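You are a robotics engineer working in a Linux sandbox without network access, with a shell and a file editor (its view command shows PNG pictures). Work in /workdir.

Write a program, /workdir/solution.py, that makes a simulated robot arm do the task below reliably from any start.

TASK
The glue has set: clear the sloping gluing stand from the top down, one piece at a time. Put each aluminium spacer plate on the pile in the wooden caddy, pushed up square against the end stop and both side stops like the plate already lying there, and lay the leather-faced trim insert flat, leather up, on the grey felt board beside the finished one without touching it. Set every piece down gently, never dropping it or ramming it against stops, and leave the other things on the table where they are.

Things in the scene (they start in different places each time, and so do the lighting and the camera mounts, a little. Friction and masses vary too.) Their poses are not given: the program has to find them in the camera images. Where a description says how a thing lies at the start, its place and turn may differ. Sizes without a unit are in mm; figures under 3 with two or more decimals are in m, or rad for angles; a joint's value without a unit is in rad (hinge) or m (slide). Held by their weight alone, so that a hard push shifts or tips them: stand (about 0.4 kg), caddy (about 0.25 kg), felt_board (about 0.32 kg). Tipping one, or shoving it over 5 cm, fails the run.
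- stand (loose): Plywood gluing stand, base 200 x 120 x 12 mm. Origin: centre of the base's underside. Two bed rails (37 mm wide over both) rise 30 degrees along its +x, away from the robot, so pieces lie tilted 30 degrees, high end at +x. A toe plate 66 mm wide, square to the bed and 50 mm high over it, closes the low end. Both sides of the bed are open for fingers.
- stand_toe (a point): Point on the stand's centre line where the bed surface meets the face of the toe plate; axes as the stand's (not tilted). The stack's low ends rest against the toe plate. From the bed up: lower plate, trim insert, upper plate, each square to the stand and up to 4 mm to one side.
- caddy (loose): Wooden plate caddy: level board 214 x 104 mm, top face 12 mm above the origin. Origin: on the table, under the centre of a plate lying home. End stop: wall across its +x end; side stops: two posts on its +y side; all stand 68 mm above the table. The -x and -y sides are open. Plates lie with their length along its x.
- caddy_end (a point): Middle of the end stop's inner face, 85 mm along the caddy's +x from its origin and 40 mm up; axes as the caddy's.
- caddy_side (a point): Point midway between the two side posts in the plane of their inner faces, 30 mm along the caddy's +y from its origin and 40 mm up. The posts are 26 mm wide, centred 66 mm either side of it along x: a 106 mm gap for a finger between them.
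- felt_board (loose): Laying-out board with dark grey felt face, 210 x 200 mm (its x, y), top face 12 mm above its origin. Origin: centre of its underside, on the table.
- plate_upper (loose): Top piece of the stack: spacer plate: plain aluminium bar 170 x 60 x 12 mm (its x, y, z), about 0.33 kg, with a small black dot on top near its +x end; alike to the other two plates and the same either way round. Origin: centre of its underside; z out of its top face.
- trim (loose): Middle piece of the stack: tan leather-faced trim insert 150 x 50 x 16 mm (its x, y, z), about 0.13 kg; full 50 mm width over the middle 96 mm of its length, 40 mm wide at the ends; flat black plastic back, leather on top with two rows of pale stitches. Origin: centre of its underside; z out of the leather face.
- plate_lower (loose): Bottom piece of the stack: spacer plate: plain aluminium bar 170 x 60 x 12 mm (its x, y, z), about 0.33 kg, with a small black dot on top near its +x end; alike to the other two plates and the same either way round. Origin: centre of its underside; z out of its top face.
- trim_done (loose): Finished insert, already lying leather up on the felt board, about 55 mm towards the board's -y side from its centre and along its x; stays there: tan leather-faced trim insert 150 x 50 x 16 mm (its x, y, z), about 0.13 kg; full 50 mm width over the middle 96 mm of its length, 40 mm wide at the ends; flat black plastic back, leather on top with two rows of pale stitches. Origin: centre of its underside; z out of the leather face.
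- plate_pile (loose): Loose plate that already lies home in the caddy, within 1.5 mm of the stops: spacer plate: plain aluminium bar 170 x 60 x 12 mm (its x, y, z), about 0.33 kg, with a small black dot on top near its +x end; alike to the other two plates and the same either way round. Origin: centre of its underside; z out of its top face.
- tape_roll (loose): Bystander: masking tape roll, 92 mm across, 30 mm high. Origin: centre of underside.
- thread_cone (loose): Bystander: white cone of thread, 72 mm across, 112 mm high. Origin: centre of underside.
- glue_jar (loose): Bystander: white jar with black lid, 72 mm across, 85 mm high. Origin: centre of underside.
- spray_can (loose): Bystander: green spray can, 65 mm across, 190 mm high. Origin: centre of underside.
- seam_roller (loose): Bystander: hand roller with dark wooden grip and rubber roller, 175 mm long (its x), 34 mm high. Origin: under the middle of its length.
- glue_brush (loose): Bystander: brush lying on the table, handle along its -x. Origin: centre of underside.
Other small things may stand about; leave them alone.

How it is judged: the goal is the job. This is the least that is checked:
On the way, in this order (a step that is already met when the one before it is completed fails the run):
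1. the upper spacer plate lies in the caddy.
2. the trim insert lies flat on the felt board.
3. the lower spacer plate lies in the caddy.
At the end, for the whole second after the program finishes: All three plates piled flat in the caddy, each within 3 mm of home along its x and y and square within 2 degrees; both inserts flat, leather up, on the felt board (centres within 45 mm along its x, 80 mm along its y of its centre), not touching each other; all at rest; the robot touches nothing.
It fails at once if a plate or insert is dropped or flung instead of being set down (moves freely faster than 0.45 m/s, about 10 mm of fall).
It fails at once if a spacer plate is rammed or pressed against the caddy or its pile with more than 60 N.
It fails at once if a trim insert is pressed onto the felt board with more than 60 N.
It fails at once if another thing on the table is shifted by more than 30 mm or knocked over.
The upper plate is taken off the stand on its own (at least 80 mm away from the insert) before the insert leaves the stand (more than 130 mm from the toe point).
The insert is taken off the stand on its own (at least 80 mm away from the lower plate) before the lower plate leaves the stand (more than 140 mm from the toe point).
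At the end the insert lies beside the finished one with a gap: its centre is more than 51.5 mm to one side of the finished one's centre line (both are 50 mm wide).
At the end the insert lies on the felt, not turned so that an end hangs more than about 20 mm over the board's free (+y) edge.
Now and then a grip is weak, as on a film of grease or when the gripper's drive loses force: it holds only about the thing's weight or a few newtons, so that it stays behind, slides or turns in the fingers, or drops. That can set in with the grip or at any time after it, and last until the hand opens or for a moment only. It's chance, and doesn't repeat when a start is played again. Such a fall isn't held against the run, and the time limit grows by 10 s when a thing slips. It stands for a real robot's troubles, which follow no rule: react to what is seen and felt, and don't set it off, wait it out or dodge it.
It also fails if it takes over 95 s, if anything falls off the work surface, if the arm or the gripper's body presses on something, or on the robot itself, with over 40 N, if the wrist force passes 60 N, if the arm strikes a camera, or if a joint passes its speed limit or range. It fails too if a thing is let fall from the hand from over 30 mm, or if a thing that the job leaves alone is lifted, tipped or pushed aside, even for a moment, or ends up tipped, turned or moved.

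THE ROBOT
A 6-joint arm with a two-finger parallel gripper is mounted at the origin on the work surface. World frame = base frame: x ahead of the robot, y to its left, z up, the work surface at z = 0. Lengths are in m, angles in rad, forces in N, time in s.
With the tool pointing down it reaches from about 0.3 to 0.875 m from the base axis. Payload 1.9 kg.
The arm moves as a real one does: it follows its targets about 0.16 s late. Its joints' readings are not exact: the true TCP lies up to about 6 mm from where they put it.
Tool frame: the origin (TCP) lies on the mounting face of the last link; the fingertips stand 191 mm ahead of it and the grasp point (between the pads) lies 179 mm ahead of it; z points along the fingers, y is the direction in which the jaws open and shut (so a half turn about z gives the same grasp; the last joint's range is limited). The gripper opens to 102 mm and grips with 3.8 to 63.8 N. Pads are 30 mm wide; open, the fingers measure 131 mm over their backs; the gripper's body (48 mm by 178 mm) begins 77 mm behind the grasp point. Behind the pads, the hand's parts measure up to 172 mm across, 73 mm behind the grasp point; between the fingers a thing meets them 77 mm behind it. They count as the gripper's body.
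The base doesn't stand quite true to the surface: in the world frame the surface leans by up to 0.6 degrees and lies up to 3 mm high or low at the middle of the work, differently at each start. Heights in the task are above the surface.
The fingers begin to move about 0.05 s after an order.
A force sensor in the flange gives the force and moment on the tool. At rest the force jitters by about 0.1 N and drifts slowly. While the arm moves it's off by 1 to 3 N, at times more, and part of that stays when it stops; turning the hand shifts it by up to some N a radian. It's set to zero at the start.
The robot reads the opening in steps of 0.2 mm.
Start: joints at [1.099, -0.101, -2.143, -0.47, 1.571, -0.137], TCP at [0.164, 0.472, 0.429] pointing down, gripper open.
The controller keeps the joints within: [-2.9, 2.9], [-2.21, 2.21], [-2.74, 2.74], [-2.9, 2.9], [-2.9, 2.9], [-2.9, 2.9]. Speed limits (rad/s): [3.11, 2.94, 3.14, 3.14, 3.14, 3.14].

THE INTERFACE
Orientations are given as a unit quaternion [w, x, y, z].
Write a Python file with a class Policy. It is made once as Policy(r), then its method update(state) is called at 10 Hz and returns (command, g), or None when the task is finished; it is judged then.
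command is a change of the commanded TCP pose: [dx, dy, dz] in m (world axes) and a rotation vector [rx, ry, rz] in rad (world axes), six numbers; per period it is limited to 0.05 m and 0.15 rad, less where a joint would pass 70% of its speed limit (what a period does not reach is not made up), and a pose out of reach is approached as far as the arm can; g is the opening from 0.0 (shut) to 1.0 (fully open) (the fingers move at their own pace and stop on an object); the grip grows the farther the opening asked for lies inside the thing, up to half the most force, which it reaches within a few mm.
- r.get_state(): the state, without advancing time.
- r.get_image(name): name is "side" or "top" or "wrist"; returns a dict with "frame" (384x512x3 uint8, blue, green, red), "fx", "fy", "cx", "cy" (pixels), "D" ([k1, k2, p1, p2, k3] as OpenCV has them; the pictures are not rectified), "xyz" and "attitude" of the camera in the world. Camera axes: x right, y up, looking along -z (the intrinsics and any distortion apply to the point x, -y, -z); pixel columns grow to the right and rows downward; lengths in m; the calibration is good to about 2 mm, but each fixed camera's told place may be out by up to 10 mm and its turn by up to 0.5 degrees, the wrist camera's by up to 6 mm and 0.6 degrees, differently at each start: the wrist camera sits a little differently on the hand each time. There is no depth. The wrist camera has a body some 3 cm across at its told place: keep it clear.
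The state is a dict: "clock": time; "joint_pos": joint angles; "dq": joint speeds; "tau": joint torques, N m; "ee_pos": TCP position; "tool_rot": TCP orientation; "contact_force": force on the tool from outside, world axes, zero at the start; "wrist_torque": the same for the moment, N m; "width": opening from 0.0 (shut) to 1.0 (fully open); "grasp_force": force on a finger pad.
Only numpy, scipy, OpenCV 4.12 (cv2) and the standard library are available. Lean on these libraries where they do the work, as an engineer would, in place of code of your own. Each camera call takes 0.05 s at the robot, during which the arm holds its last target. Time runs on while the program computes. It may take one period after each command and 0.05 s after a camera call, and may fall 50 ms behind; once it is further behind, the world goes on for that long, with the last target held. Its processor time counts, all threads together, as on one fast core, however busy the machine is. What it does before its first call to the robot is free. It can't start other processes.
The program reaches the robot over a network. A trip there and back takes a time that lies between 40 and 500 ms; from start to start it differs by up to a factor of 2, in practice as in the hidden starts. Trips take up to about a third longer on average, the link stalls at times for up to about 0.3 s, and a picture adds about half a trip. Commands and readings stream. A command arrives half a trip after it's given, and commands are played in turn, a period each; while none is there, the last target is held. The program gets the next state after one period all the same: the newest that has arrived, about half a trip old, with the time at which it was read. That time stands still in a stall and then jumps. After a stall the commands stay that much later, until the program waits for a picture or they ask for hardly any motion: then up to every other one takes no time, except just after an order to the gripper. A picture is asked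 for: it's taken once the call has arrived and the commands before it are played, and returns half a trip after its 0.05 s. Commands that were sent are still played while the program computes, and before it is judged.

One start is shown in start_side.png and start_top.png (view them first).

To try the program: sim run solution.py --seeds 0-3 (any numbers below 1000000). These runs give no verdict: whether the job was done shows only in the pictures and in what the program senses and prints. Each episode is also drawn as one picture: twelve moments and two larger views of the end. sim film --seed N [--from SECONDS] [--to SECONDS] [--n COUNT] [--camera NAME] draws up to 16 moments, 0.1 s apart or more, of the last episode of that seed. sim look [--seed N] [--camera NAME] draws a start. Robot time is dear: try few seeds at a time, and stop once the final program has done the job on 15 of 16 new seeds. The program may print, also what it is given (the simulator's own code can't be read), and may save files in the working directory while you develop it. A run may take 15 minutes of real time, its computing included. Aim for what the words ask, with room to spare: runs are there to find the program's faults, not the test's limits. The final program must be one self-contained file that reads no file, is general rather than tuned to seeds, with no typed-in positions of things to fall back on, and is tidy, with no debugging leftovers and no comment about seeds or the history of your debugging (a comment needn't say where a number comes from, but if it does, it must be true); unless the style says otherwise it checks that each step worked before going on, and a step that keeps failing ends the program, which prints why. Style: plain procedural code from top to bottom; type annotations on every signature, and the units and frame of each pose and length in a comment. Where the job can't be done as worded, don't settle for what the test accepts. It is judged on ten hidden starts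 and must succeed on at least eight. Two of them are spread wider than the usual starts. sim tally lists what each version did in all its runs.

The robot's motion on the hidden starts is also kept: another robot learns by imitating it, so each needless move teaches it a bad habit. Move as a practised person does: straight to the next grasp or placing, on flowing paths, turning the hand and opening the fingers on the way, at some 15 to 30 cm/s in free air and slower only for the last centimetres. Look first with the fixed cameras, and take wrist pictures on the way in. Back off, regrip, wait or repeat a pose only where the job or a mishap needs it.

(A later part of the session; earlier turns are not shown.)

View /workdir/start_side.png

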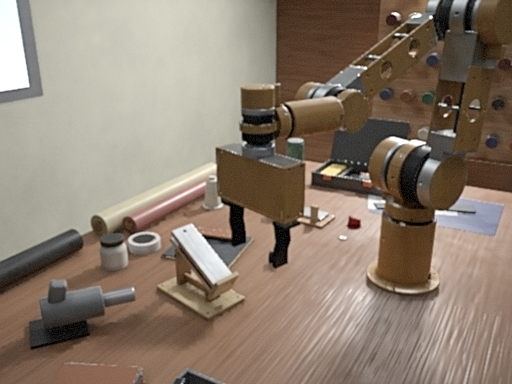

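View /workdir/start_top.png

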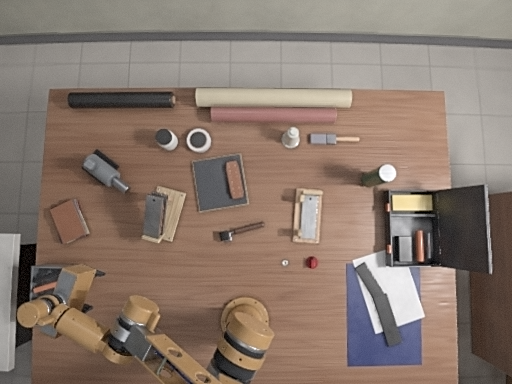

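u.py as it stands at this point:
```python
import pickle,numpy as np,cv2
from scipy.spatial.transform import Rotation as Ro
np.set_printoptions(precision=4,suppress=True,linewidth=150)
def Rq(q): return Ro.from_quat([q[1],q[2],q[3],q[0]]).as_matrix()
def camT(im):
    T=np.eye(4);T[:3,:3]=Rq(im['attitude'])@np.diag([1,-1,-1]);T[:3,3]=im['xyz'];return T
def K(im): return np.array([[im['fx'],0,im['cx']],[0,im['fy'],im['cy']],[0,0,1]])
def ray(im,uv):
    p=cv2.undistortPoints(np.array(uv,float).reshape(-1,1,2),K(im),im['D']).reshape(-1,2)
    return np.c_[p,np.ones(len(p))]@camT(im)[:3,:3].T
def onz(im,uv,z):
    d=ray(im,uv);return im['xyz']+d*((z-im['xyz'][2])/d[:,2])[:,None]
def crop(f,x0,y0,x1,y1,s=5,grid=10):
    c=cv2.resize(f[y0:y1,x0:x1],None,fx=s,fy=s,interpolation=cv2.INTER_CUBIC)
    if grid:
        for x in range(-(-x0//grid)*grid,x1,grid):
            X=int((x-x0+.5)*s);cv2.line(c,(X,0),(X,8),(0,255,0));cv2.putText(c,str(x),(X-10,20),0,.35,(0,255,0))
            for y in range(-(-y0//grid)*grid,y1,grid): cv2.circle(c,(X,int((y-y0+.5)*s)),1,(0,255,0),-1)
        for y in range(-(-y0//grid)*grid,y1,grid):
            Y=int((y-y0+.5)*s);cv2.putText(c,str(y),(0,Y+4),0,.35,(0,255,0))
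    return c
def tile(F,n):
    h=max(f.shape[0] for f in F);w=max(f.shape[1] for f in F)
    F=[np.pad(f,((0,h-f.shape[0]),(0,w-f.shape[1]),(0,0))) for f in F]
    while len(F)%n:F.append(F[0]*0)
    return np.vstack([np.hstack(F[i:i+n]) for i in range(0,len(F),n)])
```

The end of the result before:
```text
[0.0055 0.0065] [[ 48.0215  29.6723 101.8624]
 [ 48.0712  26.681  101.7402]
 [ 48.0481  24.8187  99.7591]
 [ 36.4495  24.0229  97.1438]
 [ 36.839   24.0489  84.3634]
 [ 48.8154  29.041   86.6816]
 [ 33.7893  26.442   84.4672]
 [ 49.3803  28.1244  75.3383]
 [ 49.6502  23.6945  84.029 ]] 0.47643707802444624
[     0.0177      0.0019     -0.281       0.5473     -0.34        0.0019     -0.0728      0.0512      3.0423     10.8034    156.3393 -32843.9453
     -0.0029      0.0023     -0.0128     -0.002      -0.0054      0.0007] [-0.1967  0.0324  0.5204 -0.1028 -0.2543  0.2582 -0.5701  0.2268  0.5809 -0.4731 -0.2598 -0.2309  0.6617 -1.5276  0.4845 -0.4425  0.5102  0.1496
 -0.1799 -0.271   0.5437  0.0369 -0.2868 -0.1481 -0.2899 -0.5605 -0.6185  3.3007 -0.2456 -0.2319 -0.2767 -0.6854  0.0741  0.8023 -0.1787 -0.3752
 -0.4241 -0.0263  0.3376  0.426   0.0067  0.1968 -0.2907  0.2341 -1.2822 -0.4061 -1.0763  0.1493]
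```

```bash
cd /workdir; cat > g2.py <<'E'
from u import *
I,L=pickle.load(open('d/explore.pkl','rb'));D={i['tag']:i for i in I}
def feats(f):
    x=cv2.GaussianBlur(f.astype(np.float32),(0,0),.7)+10
    b,g,r=np.log(x).transpose(2,0,1)
    return r-g,g-b
F=[]
for f in [D[t]['frame'] for t in('caddy_lo','stand_hi','board_hi')]+[cv2.resize(cv2.imread(f'looks/top_{i}.png')[90:282,130:386],None,fx=2,fy=2) for i in (8,12,20)]:
    rg,gb=feats(f); print(np.median(rg),np.median(gb))
    t=lambda x:cv2.cvtColor(np.clip(x*255,0,255).astype(np.uint8),cv2.COLOR_GRAY2BGR)
    F+=[f,t(1-(rg+gb)/.6),t((gb-rg)/.3+.3),t(rg/.5)]
cv2.imwrite('m.png',cv2.resize(tile(F,4),None,fx=.8,fy=.8,interpolation=cv2.INTER_AREA))
E
python3 g2.py
```

View /workdir/m.png

```text
0.27802706 0.21550155
0.24305367 0.18557572
0.25781965 0.21985626
0.20803785 0.16332936
0.22742271 0.17585683
0.21944332 0.13432264
```

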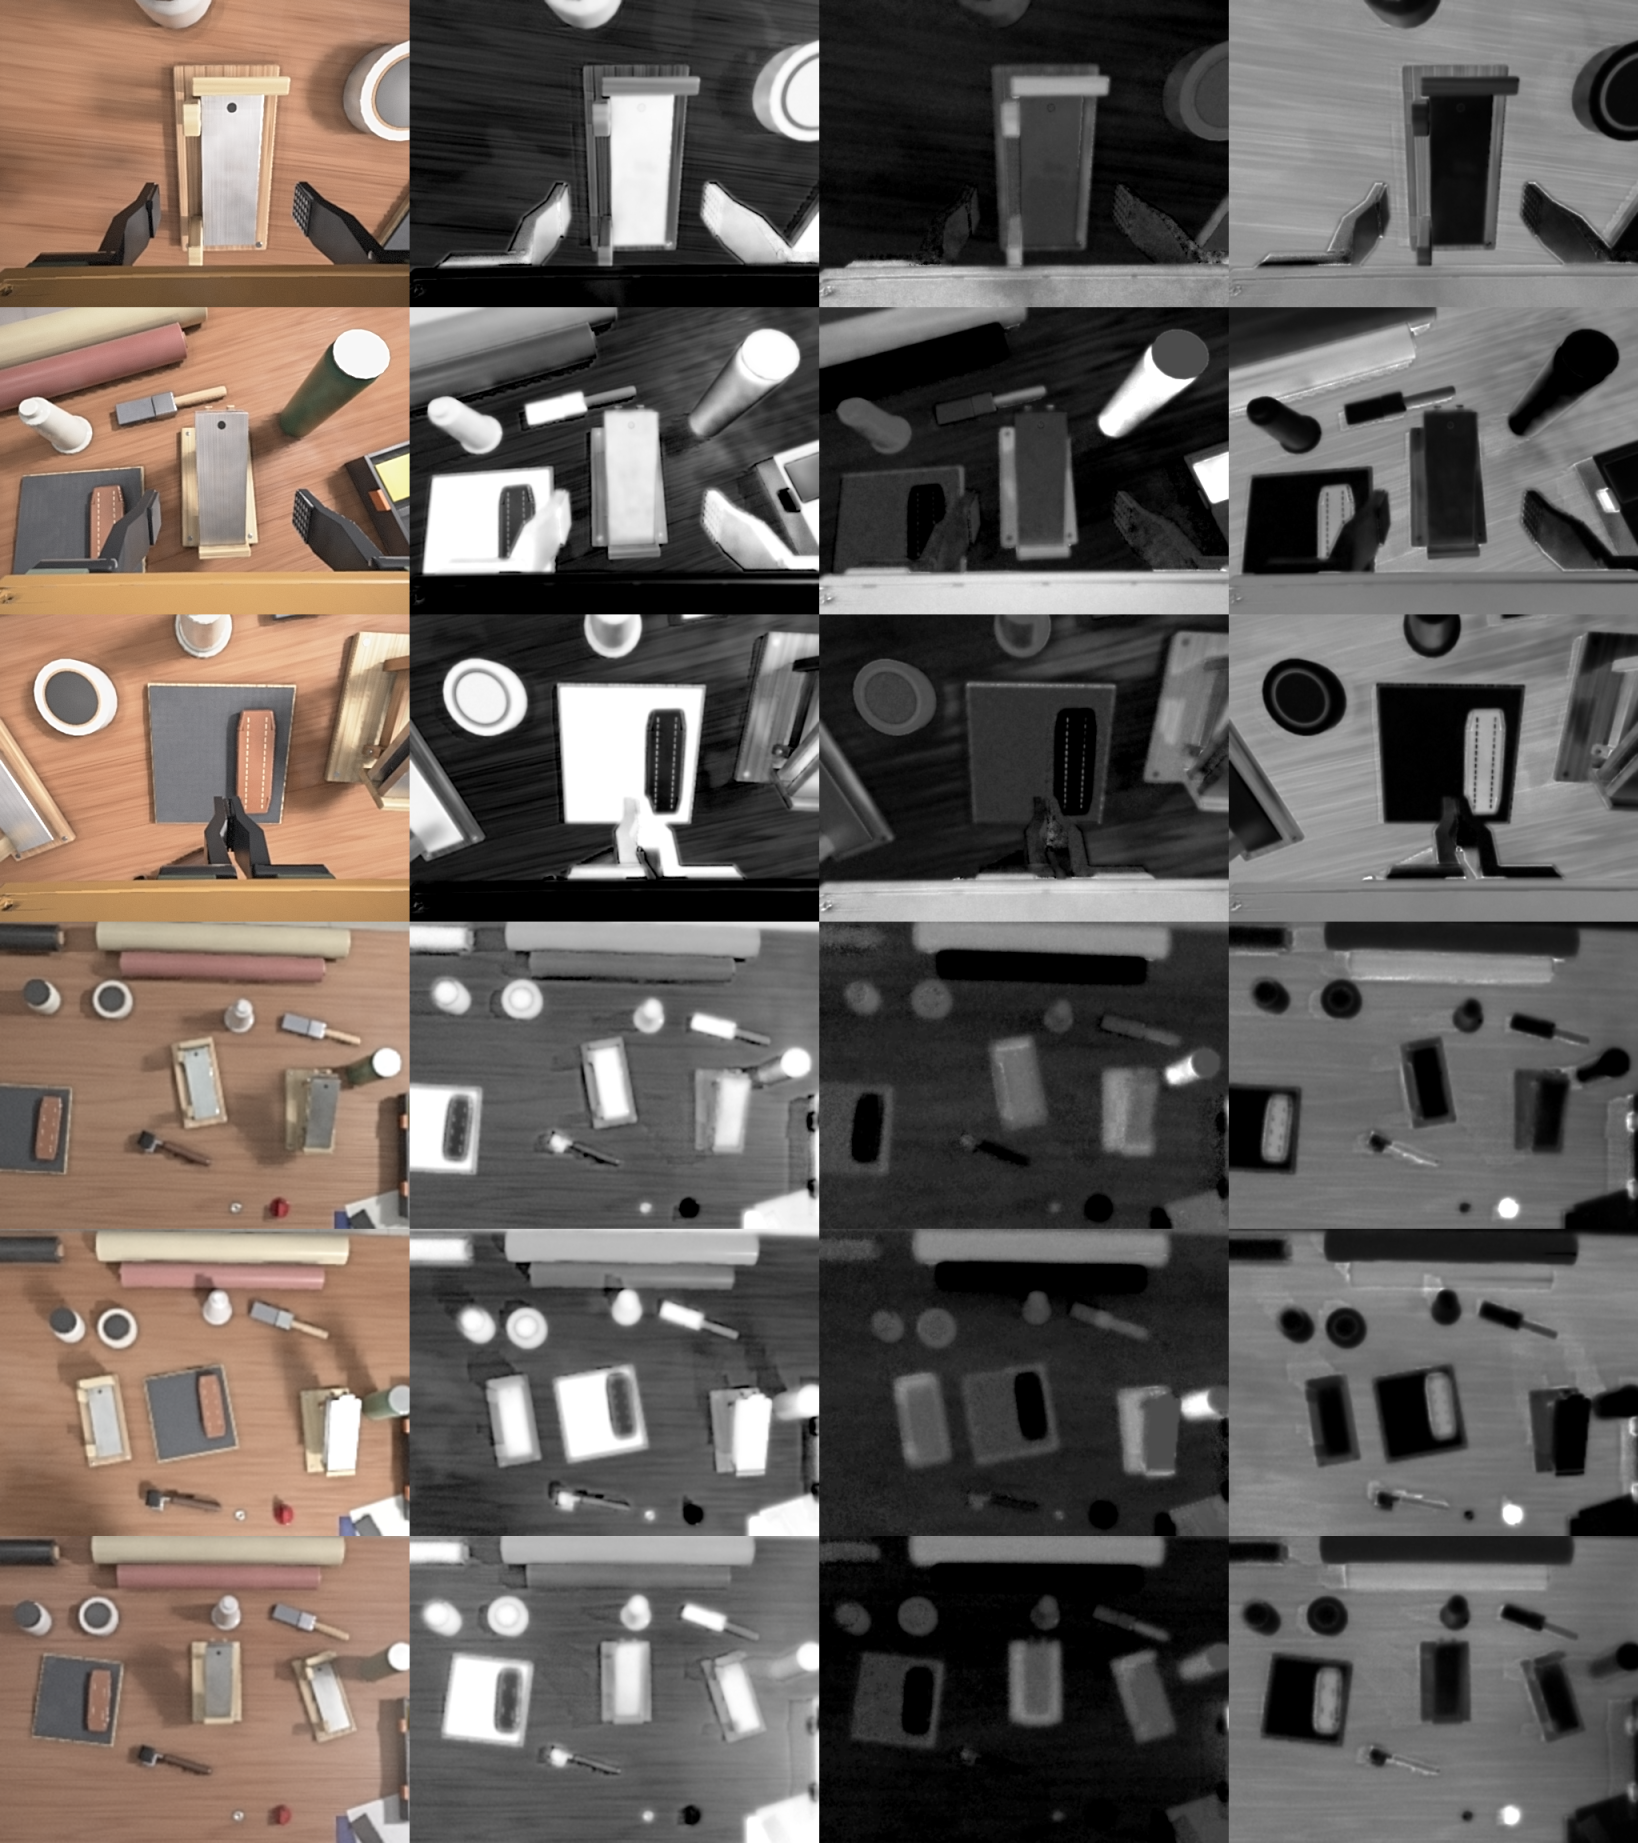

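```bash
cd /workdir; cat > vis.py <<'E'
from typing import Iterator, NamedTuple, Optional, Sequence

import cv2
import numpy as np
from scipy.optimize import least_squares
from scipy.spatial.transform import Rotation

Array = np.ndarray
MM = 0.001
DEG = np.pi / 180

# ---------------------------------------------------------------- poses
# A pose is a 4 x 4 matrix, lengths in m, that maps a thing's own frame into the frame named beside it.


def pose(x: float = 0.0, y: float = 0.0, z: float = 0.0, turn: Sequence[float] = (0.0, 0.0, 0.0)) -> Array:
    """Pose from a place (m) and a rotation vector (rad), both in the parent frame."""
    result = np.eye(4)
    result[:3, :3] = cv2.Rodrigues(np.array(turn, float))[0]
    result[:3, 3] = x, y, z
    return result


def told_pose(place: Array, quaternion: Array) -> Array:
    """Pose from a place (m) and a quaternion [w, x, y, z], both in the world."""
    return pose(*place, Rotation.from_quat(quaternion, scalar_first=True).as_rotvec())


def inverse(frame: Array) -> Array:
    return np.linalg.inv(frame)


def mapped(frame: Array, points: Array) -> Array:
    """Points (m) of a frame's own coordinates in those of its parent."""
    return points @ frame[:3, :3].T + frame[:3, 3]


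def turn_of(frame: Array) -> Array:
    """Rotation vector (rad) of a pose, in its parent frame."""
    return Rotation.from_matrix(frame[:3, :3]).as_rotvec()


def heading(frame: Array) -> float:
    """Direction (rad) of a pose's x axis about its parent's z."""
    return float(np.arctan2(frame[1, 0], frame[0, 0]))


# ---------------------------------------------------------------- outline models
# Colour cues: each is higher just inside an outline than just outside it.
GREY, PALE, PINE, TAN, DARK = range(5)
CUE_STEP = np.array([0.18, 0.08, 0.08, 0.15, 0.6], np.float32)   # a clear edge, in log colour ratio


class Model(NamedTuple):
    """What a camera can see of a thing, in the thing's frame."""
    points: Array    # (n, 3) m, along its edges
    along: Array     # (n, 3) unit vectors along the edges
    outward: Array   # (n, 3) unit vectors out of the faces that the edges bound
    cues: Array      # (n,) colour cue of each point
    solids: Array    # (k, 4, 4) maps of the cube [-1, 1]^3 onto boxes that hide edges, m


def solid(x: Sequence[float], y: Sequence[float], z: Sequence[float]) -> Array:
    """A box between pairs of bounds (mm, the thing's frame), as a map of the cube [-1, 1]^3."""
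    bounds = np.array([x, y, z]) * MM
    return pose(*bounds.mean(axis=1)) @ np.diag([*np.ptp(bounds, axis=1) / 2, 1.0])


def outline(corners: Sequence[Sequence[float]], z: float, cue: int, step: float = 5.0) -> Model:
    """Level anticlockwise polygon at height z, sampled every step (all mm, the thing's frame)."""
    starts = np.c_[corners, np.full(len(corners), z)]
    points, along = [], []
    for start, side in zip(starts, np.roll(starts, -1, axis=0) - starts):
        length = np.linalg.norm(side)
        count = max(1, round(length / step))
        points += [start + side * (k + 0.5) / count for k in range(count)]
        along += [side / length] * count
    return Model(np.array(points) * MM, np.array(along), np.cross(along, [0, 0, 1]),
                 np.full(len(points), cue), np.empty((0, 4, 4)))


def block(x: Sequence[float], y: Sequence[float], z: Sequence[float], cue: int, step: float = 5.0) -> Model:
    """A box between pairs of bounds (mm, the thing's frame), seen by the outline of its top face."""
    top = outline([(x[0], y[0]), (x[1], y[0]), (x[1], y[1]), (x[0], y[1])], z[1], cue, step)
    return top._replace(solids=solid(x, y, z)[None])


def placed(frame: Array, model: Model) -> Model:
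    """A model moved from its own frame into that frame's parent."""
    turn = frame[:3, :3].T
    return Model(mapped(frame, model.points), model.along @ turn, model.outward @ turn, model.cues, frame @ model.solids)


def joined(*models: Model) -> Model:
    return Model(*(np.concatenate(parts) for parts in zip(*models)))


def picked(model: Model, which: Array) -> Model:
    return Model(*(part[which] for part in model[:4]), model.solids)


# ---------------------------------------------------------------- pictures
class View(NamedTuple):
    """An undistorted picture."""
    lens: Array     # 3 x 3 camera matrix, px
    camera: Array   # camera pose in the world (x right, y down, z ahead), m
    cues: Array     # (5, rows, columns) colour cues, in units of a clear edge
    lab: Array      # (rows, columns, 3) CIE Lab colours
    free: Array     # (rows, columns) 1 where nothing stands in front of the scene


def make_view(image: dict) -> View:
    lens = np.array([[image["fx"], 0, image["cx"]], [0, image["fy"], image["cy"]], [0, 0, 1]])
    frame = cv2.undistort(image["frame"], lens, np.asarray(image["D"]))
    smooth = cv2.GaussianBlur(frame.astype(np.float32), (0, 0), 0.6)
    blue, green, red = cv2.split(cv2.log(smooth + 10))
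    cues = np.stack([blue - red, green - red, 2 * green - red - blue, red - green, -green]) / CUE_STEP[:, None, None]
    free = np.zeros(frame.shape[:2], np.uint8)
    free[6:-6, 6:-6] = 1
    camera = told_pose(image["xyz"], image["attitude"]) @ np.diag([1.0, -1.0, -1.0, 1.0])
    return View(lens, camera, cues, cv2.cvtColor(smooth / 255, cv2.COLOR_BGR2Lab), free)


def projector(view: View) -> Array:
    """3 x 4 matrix from world points (m) to homogeneous pixels."""
    return view.lens @ inverse(view.camera)[:3]


def pixels(matrix: Array, points: Array) -> Array:
    """Pixels (column, row) of points (m) under a 3 x 4 projection matrix."""
    rays = points @ matrix[:, :3].T + matrix[:, 3]
    return rays[..., :2] / np.maximum(rays[..., 2:], 1e-3)


def lookup(view: View, where: Array) -> tuple[Array, Array]:
    """Row and column indices of pixel places, held within the picture."""
    rows, columns = view.free.shape
    return (where[..., 1] + 0.5).clip(0, rows - 1).astype(int), (where[..., 0] + 0.5).clip(0, columns - 1).astype(int)


CUBE = np.array([(x, y, z) for x in (-1, 1) for y in (-1, 1) for z in (-1, 1)], float)


def masked(view: View, solids: Array) -> View:
    """The view with the pixels behind some boxes (world) ruled out."""
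    free = view.free.copy()
    for box in solids:
        hull = cv2.convexHull(np.rint(pixels(projector(view), mapped(box, CUBE))).astype(np.int32))
        cv2.fillConvexPoly(free, hull, 0)
        cv2.polylines(free, [hull], True, 0, 5)
    return view._replace(free=free)


def unhidden(view: View, model: Model, frame: Array) -> Model:
    """The edges that the thing, at a world pose, does not itself hide from the camera."""
    eye = (inverse(frame) @ view.camera)[:3, 3]
    probes = model.points + model.outward * 1.0 * MM + (eye - model.points) * 0.002
    hidden = np.zeros(len(probes), bool)
    for to_cube in inverse(model.solids):
        start = mapped(to_cube, probes)
        ray = mapped(to_cube, eye) - start + 1e-9
        near, far = (-np.sign(ray) - start) / ray, (np.sign(ray) - start) / ray
        hidden |= np.maximum(near.max(axis=1), 0) < far.min(axis=1)
    return picked(model, ~hidden)


def match(view: View, model: Model, frames: Array, band: float) -> Array:
    """For each world pose, how well (up to 1) the colours a band (m) in- and outside the outline fit."""
    matrices = (projector(view) @ frames).astype(np.float32)
    values, free = [], 1
    for side in (-band, band):
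        rays = np.c_[model.points + side * model.outward, np.ones(len(model.points))].astype(np.float32) @ matrices.transpose(0, 2, 1)
        rows, columns = lookup(view, rays[..., :2] / np.maximum(rays[..., 2:], 1e-3))
        values.append(view.cues[model.cues, rows, columns])
        free = free * view.free[rows, columns]
    contrast = np.tanh(values[0] - values[1]) * free
    return contrast.sum(axis=1) / np.maximum(free.sum(axis=1), 0.4 * len(model.points))


def planar_poses(xs: Array, ys: Array, turns: Array) -> Array:
    """Poses from equally long lists of x, y (m) and turns about z (rad), in one parent frame."""
    frames = np.tile(np.eye(4), (len(xs), 1, 1))
    frames[:, :3, :3] = Rotation.from_rotvec(np.outer(turns, [0, 0, 1])).as_matrix()
    frames[:, 0, 3], frames[:, 1, 3] = xs, ys
    return frames


def search(view: View, model: Model, guess: Array, reach: float, swing: float, step: float) -> Array:
    """Best world pose within a reach (m) and swing (rad) of a guess, in its own x-y plane, on a grid (m)."""
    seen = unhidden(view, model, guess)
    seen = picked(seen, np.arange(0, len(seen.points), 1 + len(seen.points) // 110))
    shifts = np.linspace(-reach, reach, 2 * round(reach / step) + 1)
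    turns = np.linspace(-swing, swing, 2 * round(swing * 0.07 / step) + 1)
    frames = guess @ planar_poses(*(axis.ravel() for axis in np.meshgrid(shifts, shifts, turns)))
    return frames[np.argmax(match(view, seen, frames, step))]


def find_edges(view: View, model: Model, frame: Array, reach: float, by_cue: bool) -> tuple[Array, Array, Array]:
    """For each model point, at a world pose: the picture's edge within a reach (px), its normal and its weight."""
    matrix = projector(view) @ frame
    centres = pixels(matrix, model.points)
    tangents = pixels(matrix, model.points + model.along * MM) - centres
    normals = tangents[:, ::-1] * [1, -1] / np.linalg.norm(tangents, axis=1, keepdims=True)
    normals *= np.sign(np.sum(normals * (pixels(matrix, model.points + model.outward * MM) - centres), axis=1))[:, None]
    offsets = np.arange(-reach - 1.0, reach + 1.1, 0.5)
    lines = (centres[:, None] + normals[:, None] * offsets[:, None]).astype(np.float32)
    if by_cue:
        stacked = lines + np.float32([0, view.free.shape[0]]) * model.cues[:, None, None].astype(np.float32)
        profile = cv2.remap(np.vstack(view.cues), stacked, None, cv2.INTER_LINEAR)
        slope = 3 * (profile[:, :-2] - profile[:, 2:])
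    else:
        profile = cv2.remap(view.lab, lines, None, cv2.INTER_LINEAR) * np.float32([1, 1.5, 1.5])
        slope = np.linalg.norm(profile[:, :-2] - profile[:, 2:], axis=2) / 5
    inner = slope[:, 1:-1]
    peaks = np.where((inner >= slope[:, :-2]) & (inner >= slope[:, 2:]), inner, 0.0).clip(0)
    best = np.argmax(peaks * np.exp(-0.5 * (offsets[2:-2] / reach) ** 2), axis=1)
    index = np.arange(len(best))
    before, peak, after = slope[index, best], peaks[index, best], slope[index, best + 2]
    offset = offsets[best + 2] + 0.25 * ((after - before) / np.maximum(2 * peak - before - after, 1e-6)).clip(-1, 1)
    edges = centres + normals * offset[:, None]
    return edges, normals, ((peak - 0.2) / 0.6).clip(0, 1) * view.free[lookup(view, edges)]


def fit(view: View, model: Model, guess: Array, doubt: Array, prior: Optional[Array] = None) -> tuple[Array, float]:
    """World pose that lays a model on the picture's edges, and the share of its edges that were found.

    doubt: how far it may lie from the prior (by default the guess): x, y, z (m) and turns (rad), own frame."""
    prior = guess if prior is None else prior
    start = inverse(prior) @ guess
    change = np.r_[start[:3, 3], turn_of(start)] / doubt
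    matrix = projector(view) @ prior
    frame, seen = guess, unhidden(view, model, guess)
    for reach, by_cue, noise in ((6.0, True, 1.5), (3.0, True, 0.8), (1.5, False, 0.4), (1.5, False, 0.3)):
        edges, normals, weights = find_edges(view, seen, frame, reach, by_cue)

        def misses(units: Array) -> Array:
            move = units * doubt
            return np.sum((pixels(matrix @ pose(*move[:3], move[3:]), seen.points) - edges) * normals, axis=1)

        def residuals(units: Array) -> Array:
            miss = misses(units) / noise
            return np.r_[0.35 * weights * np.sign(miss) * np.sqrt(np.log1p(miss ** 2)), units]

        change = least_squares(residuals, change, method="lm", xtol=1e-3, ftol=1e-3).x
        frame = prior @ pose(*(change * doubt)[:3], (change * doubt)[3:])
    in_sight = view.free[lookup(view, edges)].sum()
    return frame, float(np.sum((weights > 0.2) & (np.abs(misses(change)) < 1.0)) / max(in_sight, 0.3 * len(edges), 1))
E
cat > g3.py <<'E'
from u import *
from vis import *
import time
I,L=pickle.load(open('d/explore.pkl','rb'));D={i['tag']:i for i in I}
def draw(im,view,items,s=3,box=None):
    f=cv2.undistort(im['frame'],view.lens,im['D']);f=np.where(view.free[...,None]>0,f,f//2+np.uint8([0,0,60]));f=cv2.resize(f,None,fx=s,fy=s,interpolation=cv2.INTER_CUBIC)
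    for m,T in items:
        for p in pixels(projector(view)@T,unhidden(view,m,T).points): cv2.circle(f,tuple(np.rint(((p+.5)*s-.5).clip(-1e4,1e4)*16).astype(int).tolist()),16,(0,200,0),-1,cv2.LINE_AA,4)
    if box: f=f[box[1]*s:box[3]*s,box[0]*s:box[2]*s]
    return f
if __name__=='__main__':
  # finger corners by stereo over openings
  cv2.imwrite('m.png',tile([crop((255*(D[t]['frame']/255.)**.6).astype(np.uint8),x,220,x+200,335,7) for t,x in (('caddy_90',180),('caddy_t',190))],1))
  def caddy(p): return joined(block((85,p[0]),(p[1],p[2]),(12,68),PINE,3),block((53,79),(30,p[3]),(12,68),PINE,3),block((-79,-53),(30,p[3]),(12,68),PINE,3),block((p[4],p[5]),(p[6],p[7]),(0,12),PALE),block((-85,85),(-30,30),(12,24),GREY))
  p=[99,-40,36,44,-100,113,-46,58]
  M=caddy(p);F=[]
  for t in ('caddy_hi','caddy_lo','caddy_r','caddy_t','caddy_90'):
    t0=time.time();v=make_view(D[t]);v.free[325:]=0;t1=time.time()
    g=search(v,M,pose(.571,.223,0,(0,0,.12)),.024,.08,.003);t2=time.time()
    T,q=fit(v,M,g,np.array([.01,.01,.01,.03,.03,.05]));print(t,T[:3,3],turn_of(T)/DEG,q,t1-t0,t2-t1,time.time()-t2)
    F.append(draw(D[t],v,[(M,T)],3,(140,60,420,335)))
    s=unhidden(v,M,T);e,n,w=find_edges(v,s,T,2.5,False);m=np.sum((e-pixels(projector(v)@T,s.points))*n,1)
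    sc=np.sum((pixels(projector(v)@T,s.points+s.outward*MM)-pixels(projector(v)@T,s.points))*n,1)
    key=np.c_[np.rint(s.points[:,2]*1e3),np.rint(s.outward[:,:2]),np.rint((s.points*s.outward).sum(1)*1e3)].astype(int)
    print('   ',[(k.tolist(),round(float(np.median((m/sc)[(key==k).all(1)&(w>.2)])),1)) for k in np.unique(key[w>.2],axis=0)])
  cv2.imwrite('m2.png',tile(F,3))
E
python3 g3.py
```

View /workdir/m.png

View /workdir/m2.png

```text
caddy_hi [0.5605 0.2096 0.    ] [-0.     -0.      6.8755] 0.5098684210526315 0.08896541595458984 0.009655237197875977 0.00904393196105957
    [([12, -1, 0, 100], -3.4), ([12, 0, -1, 46], 2.0), ([12, 0, 1, 58], 0.4), ([12, 1, 0, 113], -2.0), ([24, 0, -1, 30], 1.0), ([24, 0, 1, 30], 0.8), ([68, -1, 0, -85], 0.0), ([68, -1, 0, -53], 1.9), ([68, -1, 0, 79], -2.6), ([68, 0, -1, -30], -0.7), ([68, 0, -1, 40], 0.0), ([68, 0, 1, 36], 1.3), ([68, 0, 1, 44], 0.9), ([68, 1, 0, -53], -0.6), ([68, 1, 0, 79], -0.9), ([68, 1, 0, 99], 0.0)]
caddy_lo [0.5605 0.2096 0.    ] [-0.      0.      6.8755] 0.6161616161616161 0.00830841064453125 0.009126901626586914 0.009038925170898438
    [([12, -1, 0, 100], 0.7), ([12, 0, -1, 46], 0.7), ([12, 0, 1, 58], -0.4), ([12, 1, 0, 113], -1.4), ([24, 0, -1, 30], 2.1), ([24, 0, 1, 30], 0.0), ([68, -1, 0, -85], -0.2), ([68, -1, 0, -53], 1.8), ([68, 0, -1, -30], -0.1), ([68, 0, -1, 40], 1.5), ([68, 0, 1, 36], 0.3), ([68, 0, 1, 44], 0.2), ([68, 1, 0, 79], -1.0), ([68, 1, 0, 99], 0.1)]
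caddy_r [0.5605 0.2096 0.    ] [0.     0.     6.8755] 0.4271186440677966 0.007293224334716797 0.00844573974609375 0.008471012115478516
    [([12, -1, 0, 100], -0.5), ([12, 0, -1, 46], 1.5), ([12, 0, 1, 58], 1.8), ([12, 1, 0, 113], -1.2), ([24, 0, -1, 30], 0.1), ([24, 0, 1, 30], 2.7), ([68, -1, 0, -85], 0.0), ([68, -1, 0, -53], 1.3), ([68, -1, 0, 79], -1.0), ([68, 0, -1, -30], -0.7), ([68, 0, -1, 40], 0.2), ([68, 0, 1, 36], 2.0), ([68, 0, 1, 44], -0.0), ([68, 1, 0, -53], 0.0), ([68, 1, 0, 79], -0.5), ([68, 1, 0, 99], 0.4)]
caddy_t [ 0.5605  0.2096 -0.    ] [-0.     -0.      6.8755] 0.5880149812734082 0.006894588470458984 0.007885932922363281 0.008406877517700195
    [([12, 0, -1, 46], 0.7), ([12, 0, 1, 58], 0.1), ([12, 1, 0, 113], 0.1), ([24, -1, 0, 85], 1.3), ([24, 0, -1, 30], 1.2), ([24, 0, 1, 30], 0.5), ([68, -1, 0, -85], -2.0), ([68, -1, 0, -53], -1.7), ([68, -1, 0, 79], 1.3), ([68, 0, -1, -30], -0.1), ([68, 0, -1, 40], -0.7), ([68, 0, 1, 36], 1.0), ([68, 0, 1, 44], 0.1), ([68, 1, 0, -53], -1.3), ([68, 1, 0, 79], 1.9), ([68, 1, 0, 99], 2.7)]
caddy_90 [ 0.5702  0.2048 -0.    ] [-0.     -0.      6.8755] 0.496551724137931 0.007734775543212891 0.008474588394165039 0.008466958999633789
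    [([12, -1, 0, 100], -0.6), ([12, 0, -1, 46], 1.6), ([12, 0, 1, 58], 0.2), ([12, 1, 0, 113], 0.4), ([24, 0, -1, 30], 1.8), ([24, 0, 1, 30], 0.9), ([68, -1, 0, -85], 0.5), ([68, -1, 0, -53], 1.2), ([68, -1, 0, 79], -1.2), ([68, 0, -1, -30], -0.5), ([68, 0, -1, 40], 0.4), ([68, 0, 1, 36], 1.2), ([68, 0, 1, 44], 0.6), ([68, 1, 0, -53], -0.7), ([68, 1, 0, 79], -1.1), ([68, 1, 0, 99], -0.3)]
```

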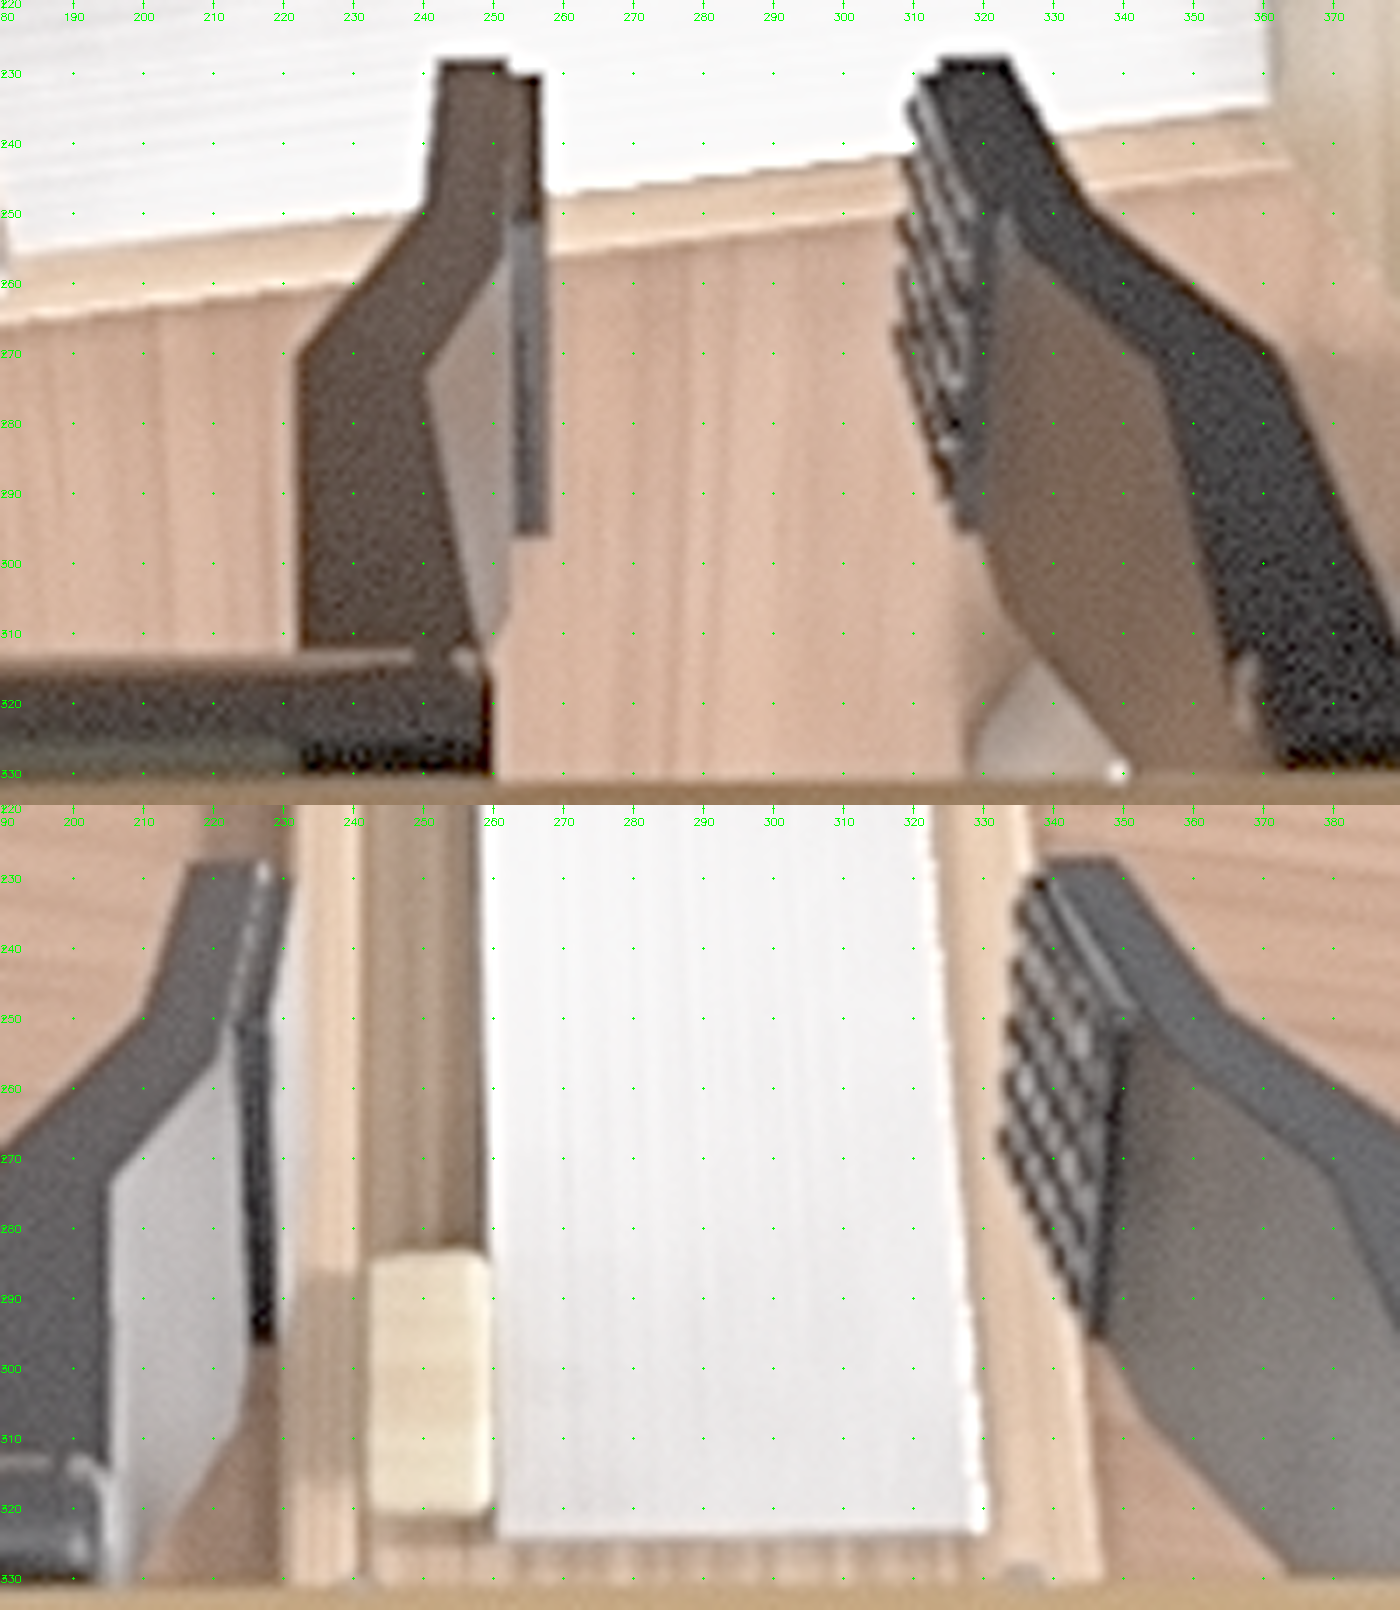

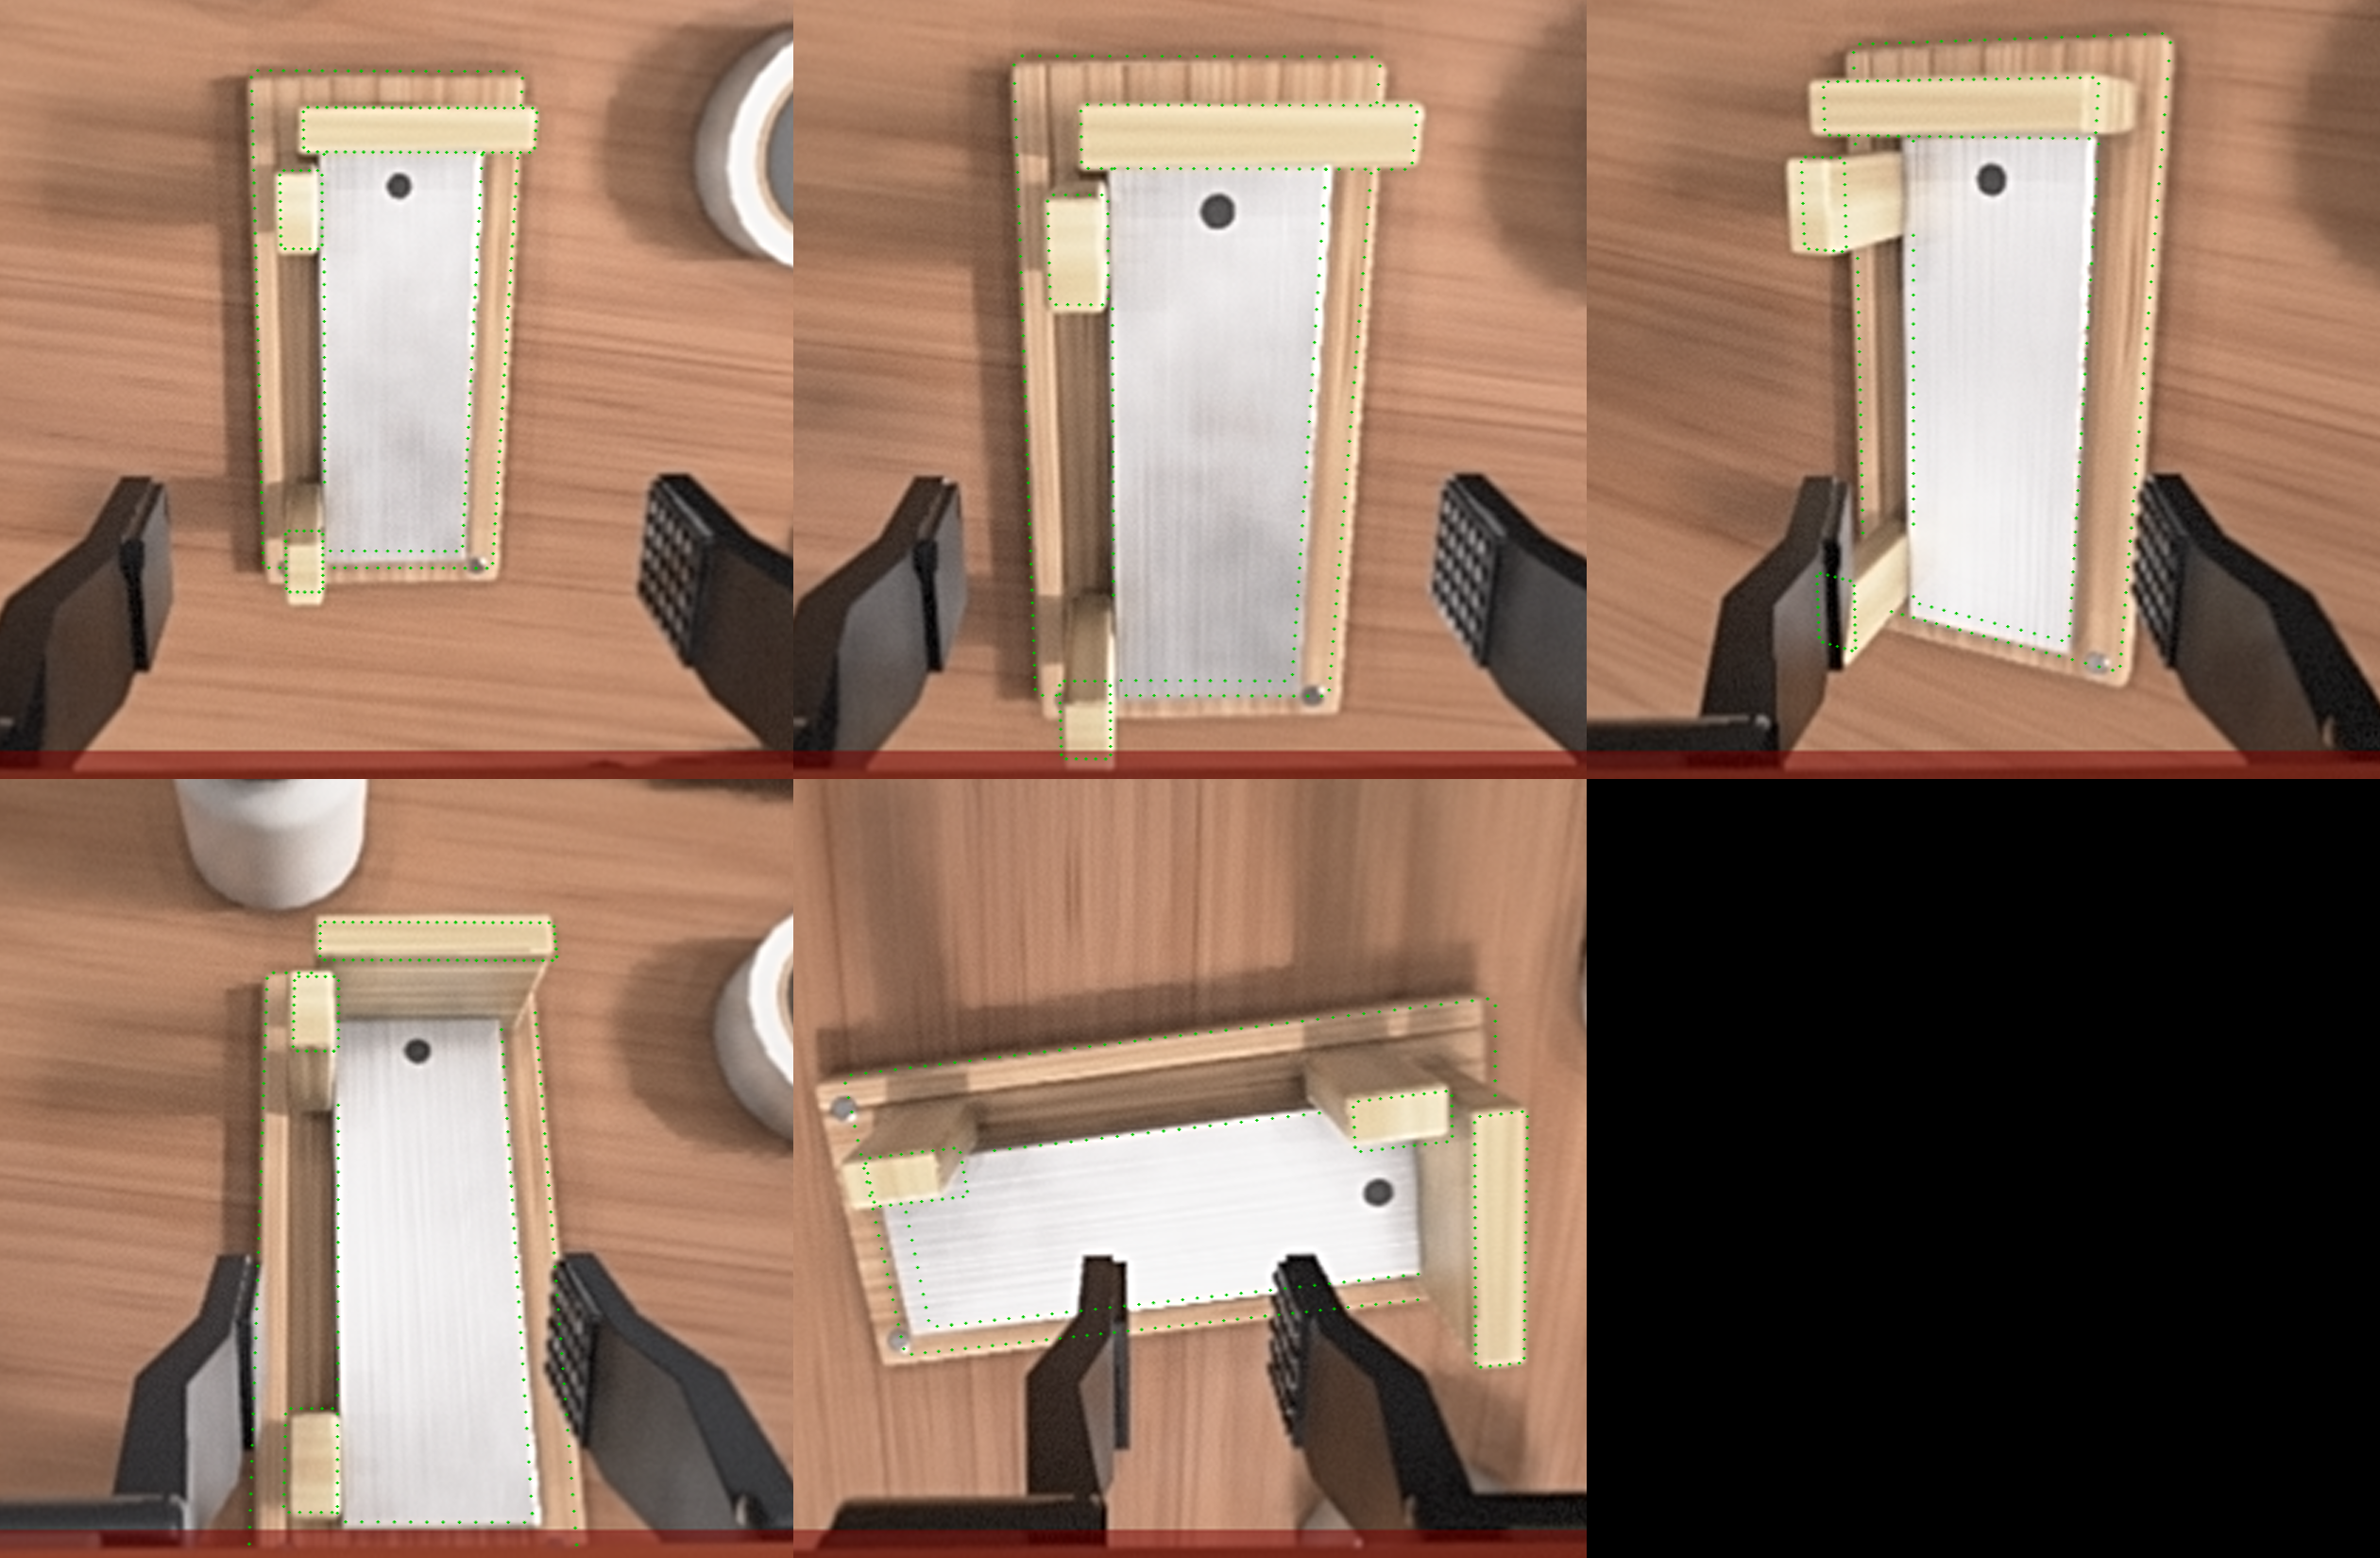

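```bash
cd /workdir; python3 - <<'E'
s=open('vis.py').read()
i=s.index('def fit(')
s=s[:i]+'''def fit(view: View, model: Model, guess: Array, doubt: Array, prior: Optional[Array] = None) -> tuple[Array, float]:
    """World pose that lays a model on the picture's edges, and the share of its edges that were found.

    doubt: how far it may lie from the prior (by default the guess): x, y, z (m) and turns (rad), own frame."""
    prior = guess if prior is None else prior
    frame, seen = guess, unhidden(view, model, guess)
    for reach, by_cue, noise in ((7.0, True, 2.0), (5.0, True, 1.2), (3.0, True, 0.7), (1.5, False, 0.4), (1.5, False, 0.3)):
        edges, normals, weights = find_edges(view, seen, frame, reach, by_cue)
        matrix = projector(view) @ frame
        centres = pixels(matrix, seen.points)
        gaps = np.sum((edges - centres) * normals, axis=1)   # px
        slopes = np.stack([np.sum((pixels(matrix @ pose(*nudge[:3], nudge[3:]), seen.points) - centres) * normals, axis=1)
                           for nudge in np.eye(6) * 1e-4], axis=1) / 1e-4
        back = inverse(frame) @ prior
        misses = gaps
        for _ in range(6):   # least squares, reweighted so that stray edges lose their say
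            say = 0.35 * weights / np.hypot(noise, misses)
            change = np.linalg.lstsq(np.r_[slopes * say[:, None], np.diag(1 / doubt)],
                                     np.r_[gaps * say, np.r_[back[:3, 3], turn_of(back)] / doubt], rcond=None)[0]
            misses = gaps - slopes @ change
        frame = frame @ pose(*change[:3], change[3:])
    in_sight = view.free[lookup(view, edges)].sum()
    return frame, float(np.sum((weights > 0.2) & (np.abs(misses) < 1.0)) / max(in_sight, 0.3 * len(edges), 1))
'''
open('vis.py','w').write(s.replace('from scipy.optimize import least_squares\n',''))
E
python3 g3.py
cat > g4.py <<'E'
from g3 import *
from scipy.optimize import least_squares
im=D['caddy_lo']
st=im['st'];X=inverse(told_pose(st['ee_pos'],st['tool_rot']))@camT(im)
def proj(P,X):
    Xi=np.linalg.inv(X);return cv2.projectPoints(P@Xi[:3,:3].T+Xi[:3,3],np.zeros(3),np.zeros(3),K(im),im['D'])[0][:,0]
l=np.array([(182.5,227.7),(192.5,227.7),(197.5,230.3),(201,270.5),(191.5,297),(170,249.5),(142,271),(183,307)])
r=np.array([(383,226.7),(373,226.7),(369,229.7),(365.5,270),(383,295.3),(405,248.5),(442.5,268),(391,305.5)])
l2=np.array([(242,227.7),(252.3,227.7),(257,230),(258,270),(258,296.3),(240,250),(221.7,270),(252,307)])
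r2=np.array([(323.5,227.5),(313.7,227.5),(310,230),(308,270),(316,295.7),(335,249.5),(362,269.5),(323,307)])
def f(p):
    Y=X.copy();Y[1,3]+=p[0];Y[:3,:3]=Ro.from_rotvec([0,0,p[1]]).as_matrix()@Y[:3,:3];P=p[2:].reshape(-1,3);Q=P-[0,.051*.699,0]
    return np.r_[(proj(P,Y)-r).ravel(),(proj(P*[1,-1,1],Y)-l).ravel(),(proj(Q,Y)-r2).ravel(),(proj(Q*[1,-1,1],Y)-l2).ravel()]
s=least_squares(f,np.r_[0,0,np.tile([0,.05,.18],len(l))]);print(s.x[:2],s.x[2:].reshape(-1,3)*1e3,np.abs(s.fun).max())
E
python3 g4.py
```

```text
caddy_hi [0.559  0.2091 0.0069] [-0.787   1.259   7.3958] 0.9013157894736842 0.0909736156463623 0.012020587921142578 0.010008573532104492
    [([12, -1, 0, 100], 0.1), ([12, 0, -1, 46], 0.2), ([12, 0, 1, 58], -0.0), ([12, 1, 0, 113], -1.0), ([24, -1, 0, 85], -0.8), ([24, 0, -1, 30], -0.2), ([24, 0, 1, 30], 1.2), ([68, -1, 0, -85], -0.1), ([68, -1, 0, -53], 0.8), ([68, -1, 0, 79], -0.1), ([68, 0, -1, -30], -0.2), ([68, 0, -1, 40], 0.1), ([68, 0, 1, 36], -0.3), ([68, 0, 1, 44], -0.5), ([68, 1, 0, -53], -1.4), ([68, 1, 0, 79], -0.1), ([68, 1, 0, 99], 0.1)]
caddy_lo [0.5591 0.2082 0.0066] [-0.4732  1.4226  7.4481] 0.863481228668942 0.0077092647552490234 0.008087158203125 0.008758068084716797
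    [([12, -1, 0, 100], 0.4), ([12, 0, -1, 46], 0.1), ([12, 0, 1, 58], -0.1), ([12, 1, 0, 113], -0.2), ([24, -1, 0, 85], -1.0), ([24, 0, -1, 30], -0.4), ([24, 0, 1, 30], 1.2), ([68, -1, 0, -85], -0.2), ([68, -1, 0, -53], 0.4), ([68, 0, -1, -30], -0.1), ([68, 0, -1, 40], 0.1), ([68, 0, 1, 36], -0.1), ([68, 0, 1, 44], -0.0), ([68, 1, 0, -53], -0.8), ([68, 1, 0, 79], -0.3), ([68, 1, 0, 99], 0.0)]
caddy_r [0.5591 0.2082 0.0055] [0.1146 1.5665 7.7792] 0.6305084745762712 0.006635189056396484 0.008426427841186523 0.009465217590332031
    [([12, -1, 0, 100], 0.2), ([12, 0, -1, 46], 2.0), ([12, 0, 1, 58], -0.1), ([12, 1, 0, 113], -0.0), ([24, -1, 0, 85], -0.6), ([24, 0, -1, 30], -0.0), ([24, 0, 1, 30], 1.3), ([68, -1, 0, -85], 0.6), ([68, -1, 0, -53], 0.3), ([68, -1, 0, 79], 0.8), ([68, 0, -1, -30], 0.0), ([68, 0, -1, 40], -1.3), ([68, 0, 1, 36], 2.0), ([68, 0, 1, 44], 2.4), ([68, 1, 0, -53], -0.9), ([68, 1, 0, 79], -0.0), ([68, 1, 0, 99], 0.1)]
caddy_t [0.5595 0.2092 0.0052] [-0.3384  0.6732  7.4517] 0.909433962264151 0.00557398796081543 0.008244037628173828 0.00898885726928711
    [([12, 0, -1, 46], 0.1), ([12, 0, 1, 58], -0.3), ([12, 1, 0, 113], -0.6), ([24, -1, 0, 85], 0.0), ([24, 0, -1, 30], -0.1), ([24, 0, 1, 30], 0.6), ([68, -1, 0, -85], 0.4), ([68, -1, 0, -53], -0.4), ([68, -1, 0, 79], 0.2), ([68, 0, -1, -30], -0.1), ([68, 0, -1, 40], -0.9), ([68, 0, 1, 36], -0.0), ([68, 0, 1, 44], -0.4), ([68, 1, 0, -53], -0.9), ([68, 1, 0, 79], 0.1), ([68, 1, 0, 99], 0.4)]
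caddy_90 [0.5654 0.2067 0.0081] [-0.8045  1.6117  6.833 ] 0.7448275862068966 0.0072863101959228516 0.008427619934082031 0.009345769882202148
    [([12, -1, 0, 100], 0.8), ([12, 0, -1, 46], -0.1), ([12, 0, 1, 58], -1.1), ([12, 1, 0, 113], -1.0), ([24, -1, 0, 85], -0.4), ([24, 0, -1, 30], 0.1), ([24, 0, 1, 30], 0.1), ([68, -1, 0, -85], 0.0), ([68, -1, 0, -53], 0.5), ([68, -1, 0, 79], 0.5), ([68, 0, -1, -30], -0.3), ([68, 0, -1, 40], -0.3), ([68, 0, 1, 36], -0.5), ([68, 0, 1, 44], -0.8), ([68, 1, 0, -53], -1.2), ([68, 1, 0, 79], -0.3), ([68, 1, 0, 99], 0.1)]
[-0.0017  0.0088] [[ 10.3524  60.4987 188.6312]
 [ 10.595   54.3146 188.0597]
 [  9.4645  51.5211 186.7575]
 [-16.63    51.0077 184.8244]
 [-15.6428  50.9493 157.4454]
 [ 10.9911  59.9856 159.0496]
 [ 11.6704  66.8871 138.5541]
 [-19.3588  54.2726 153.7109]] 0.7917227167691863
```

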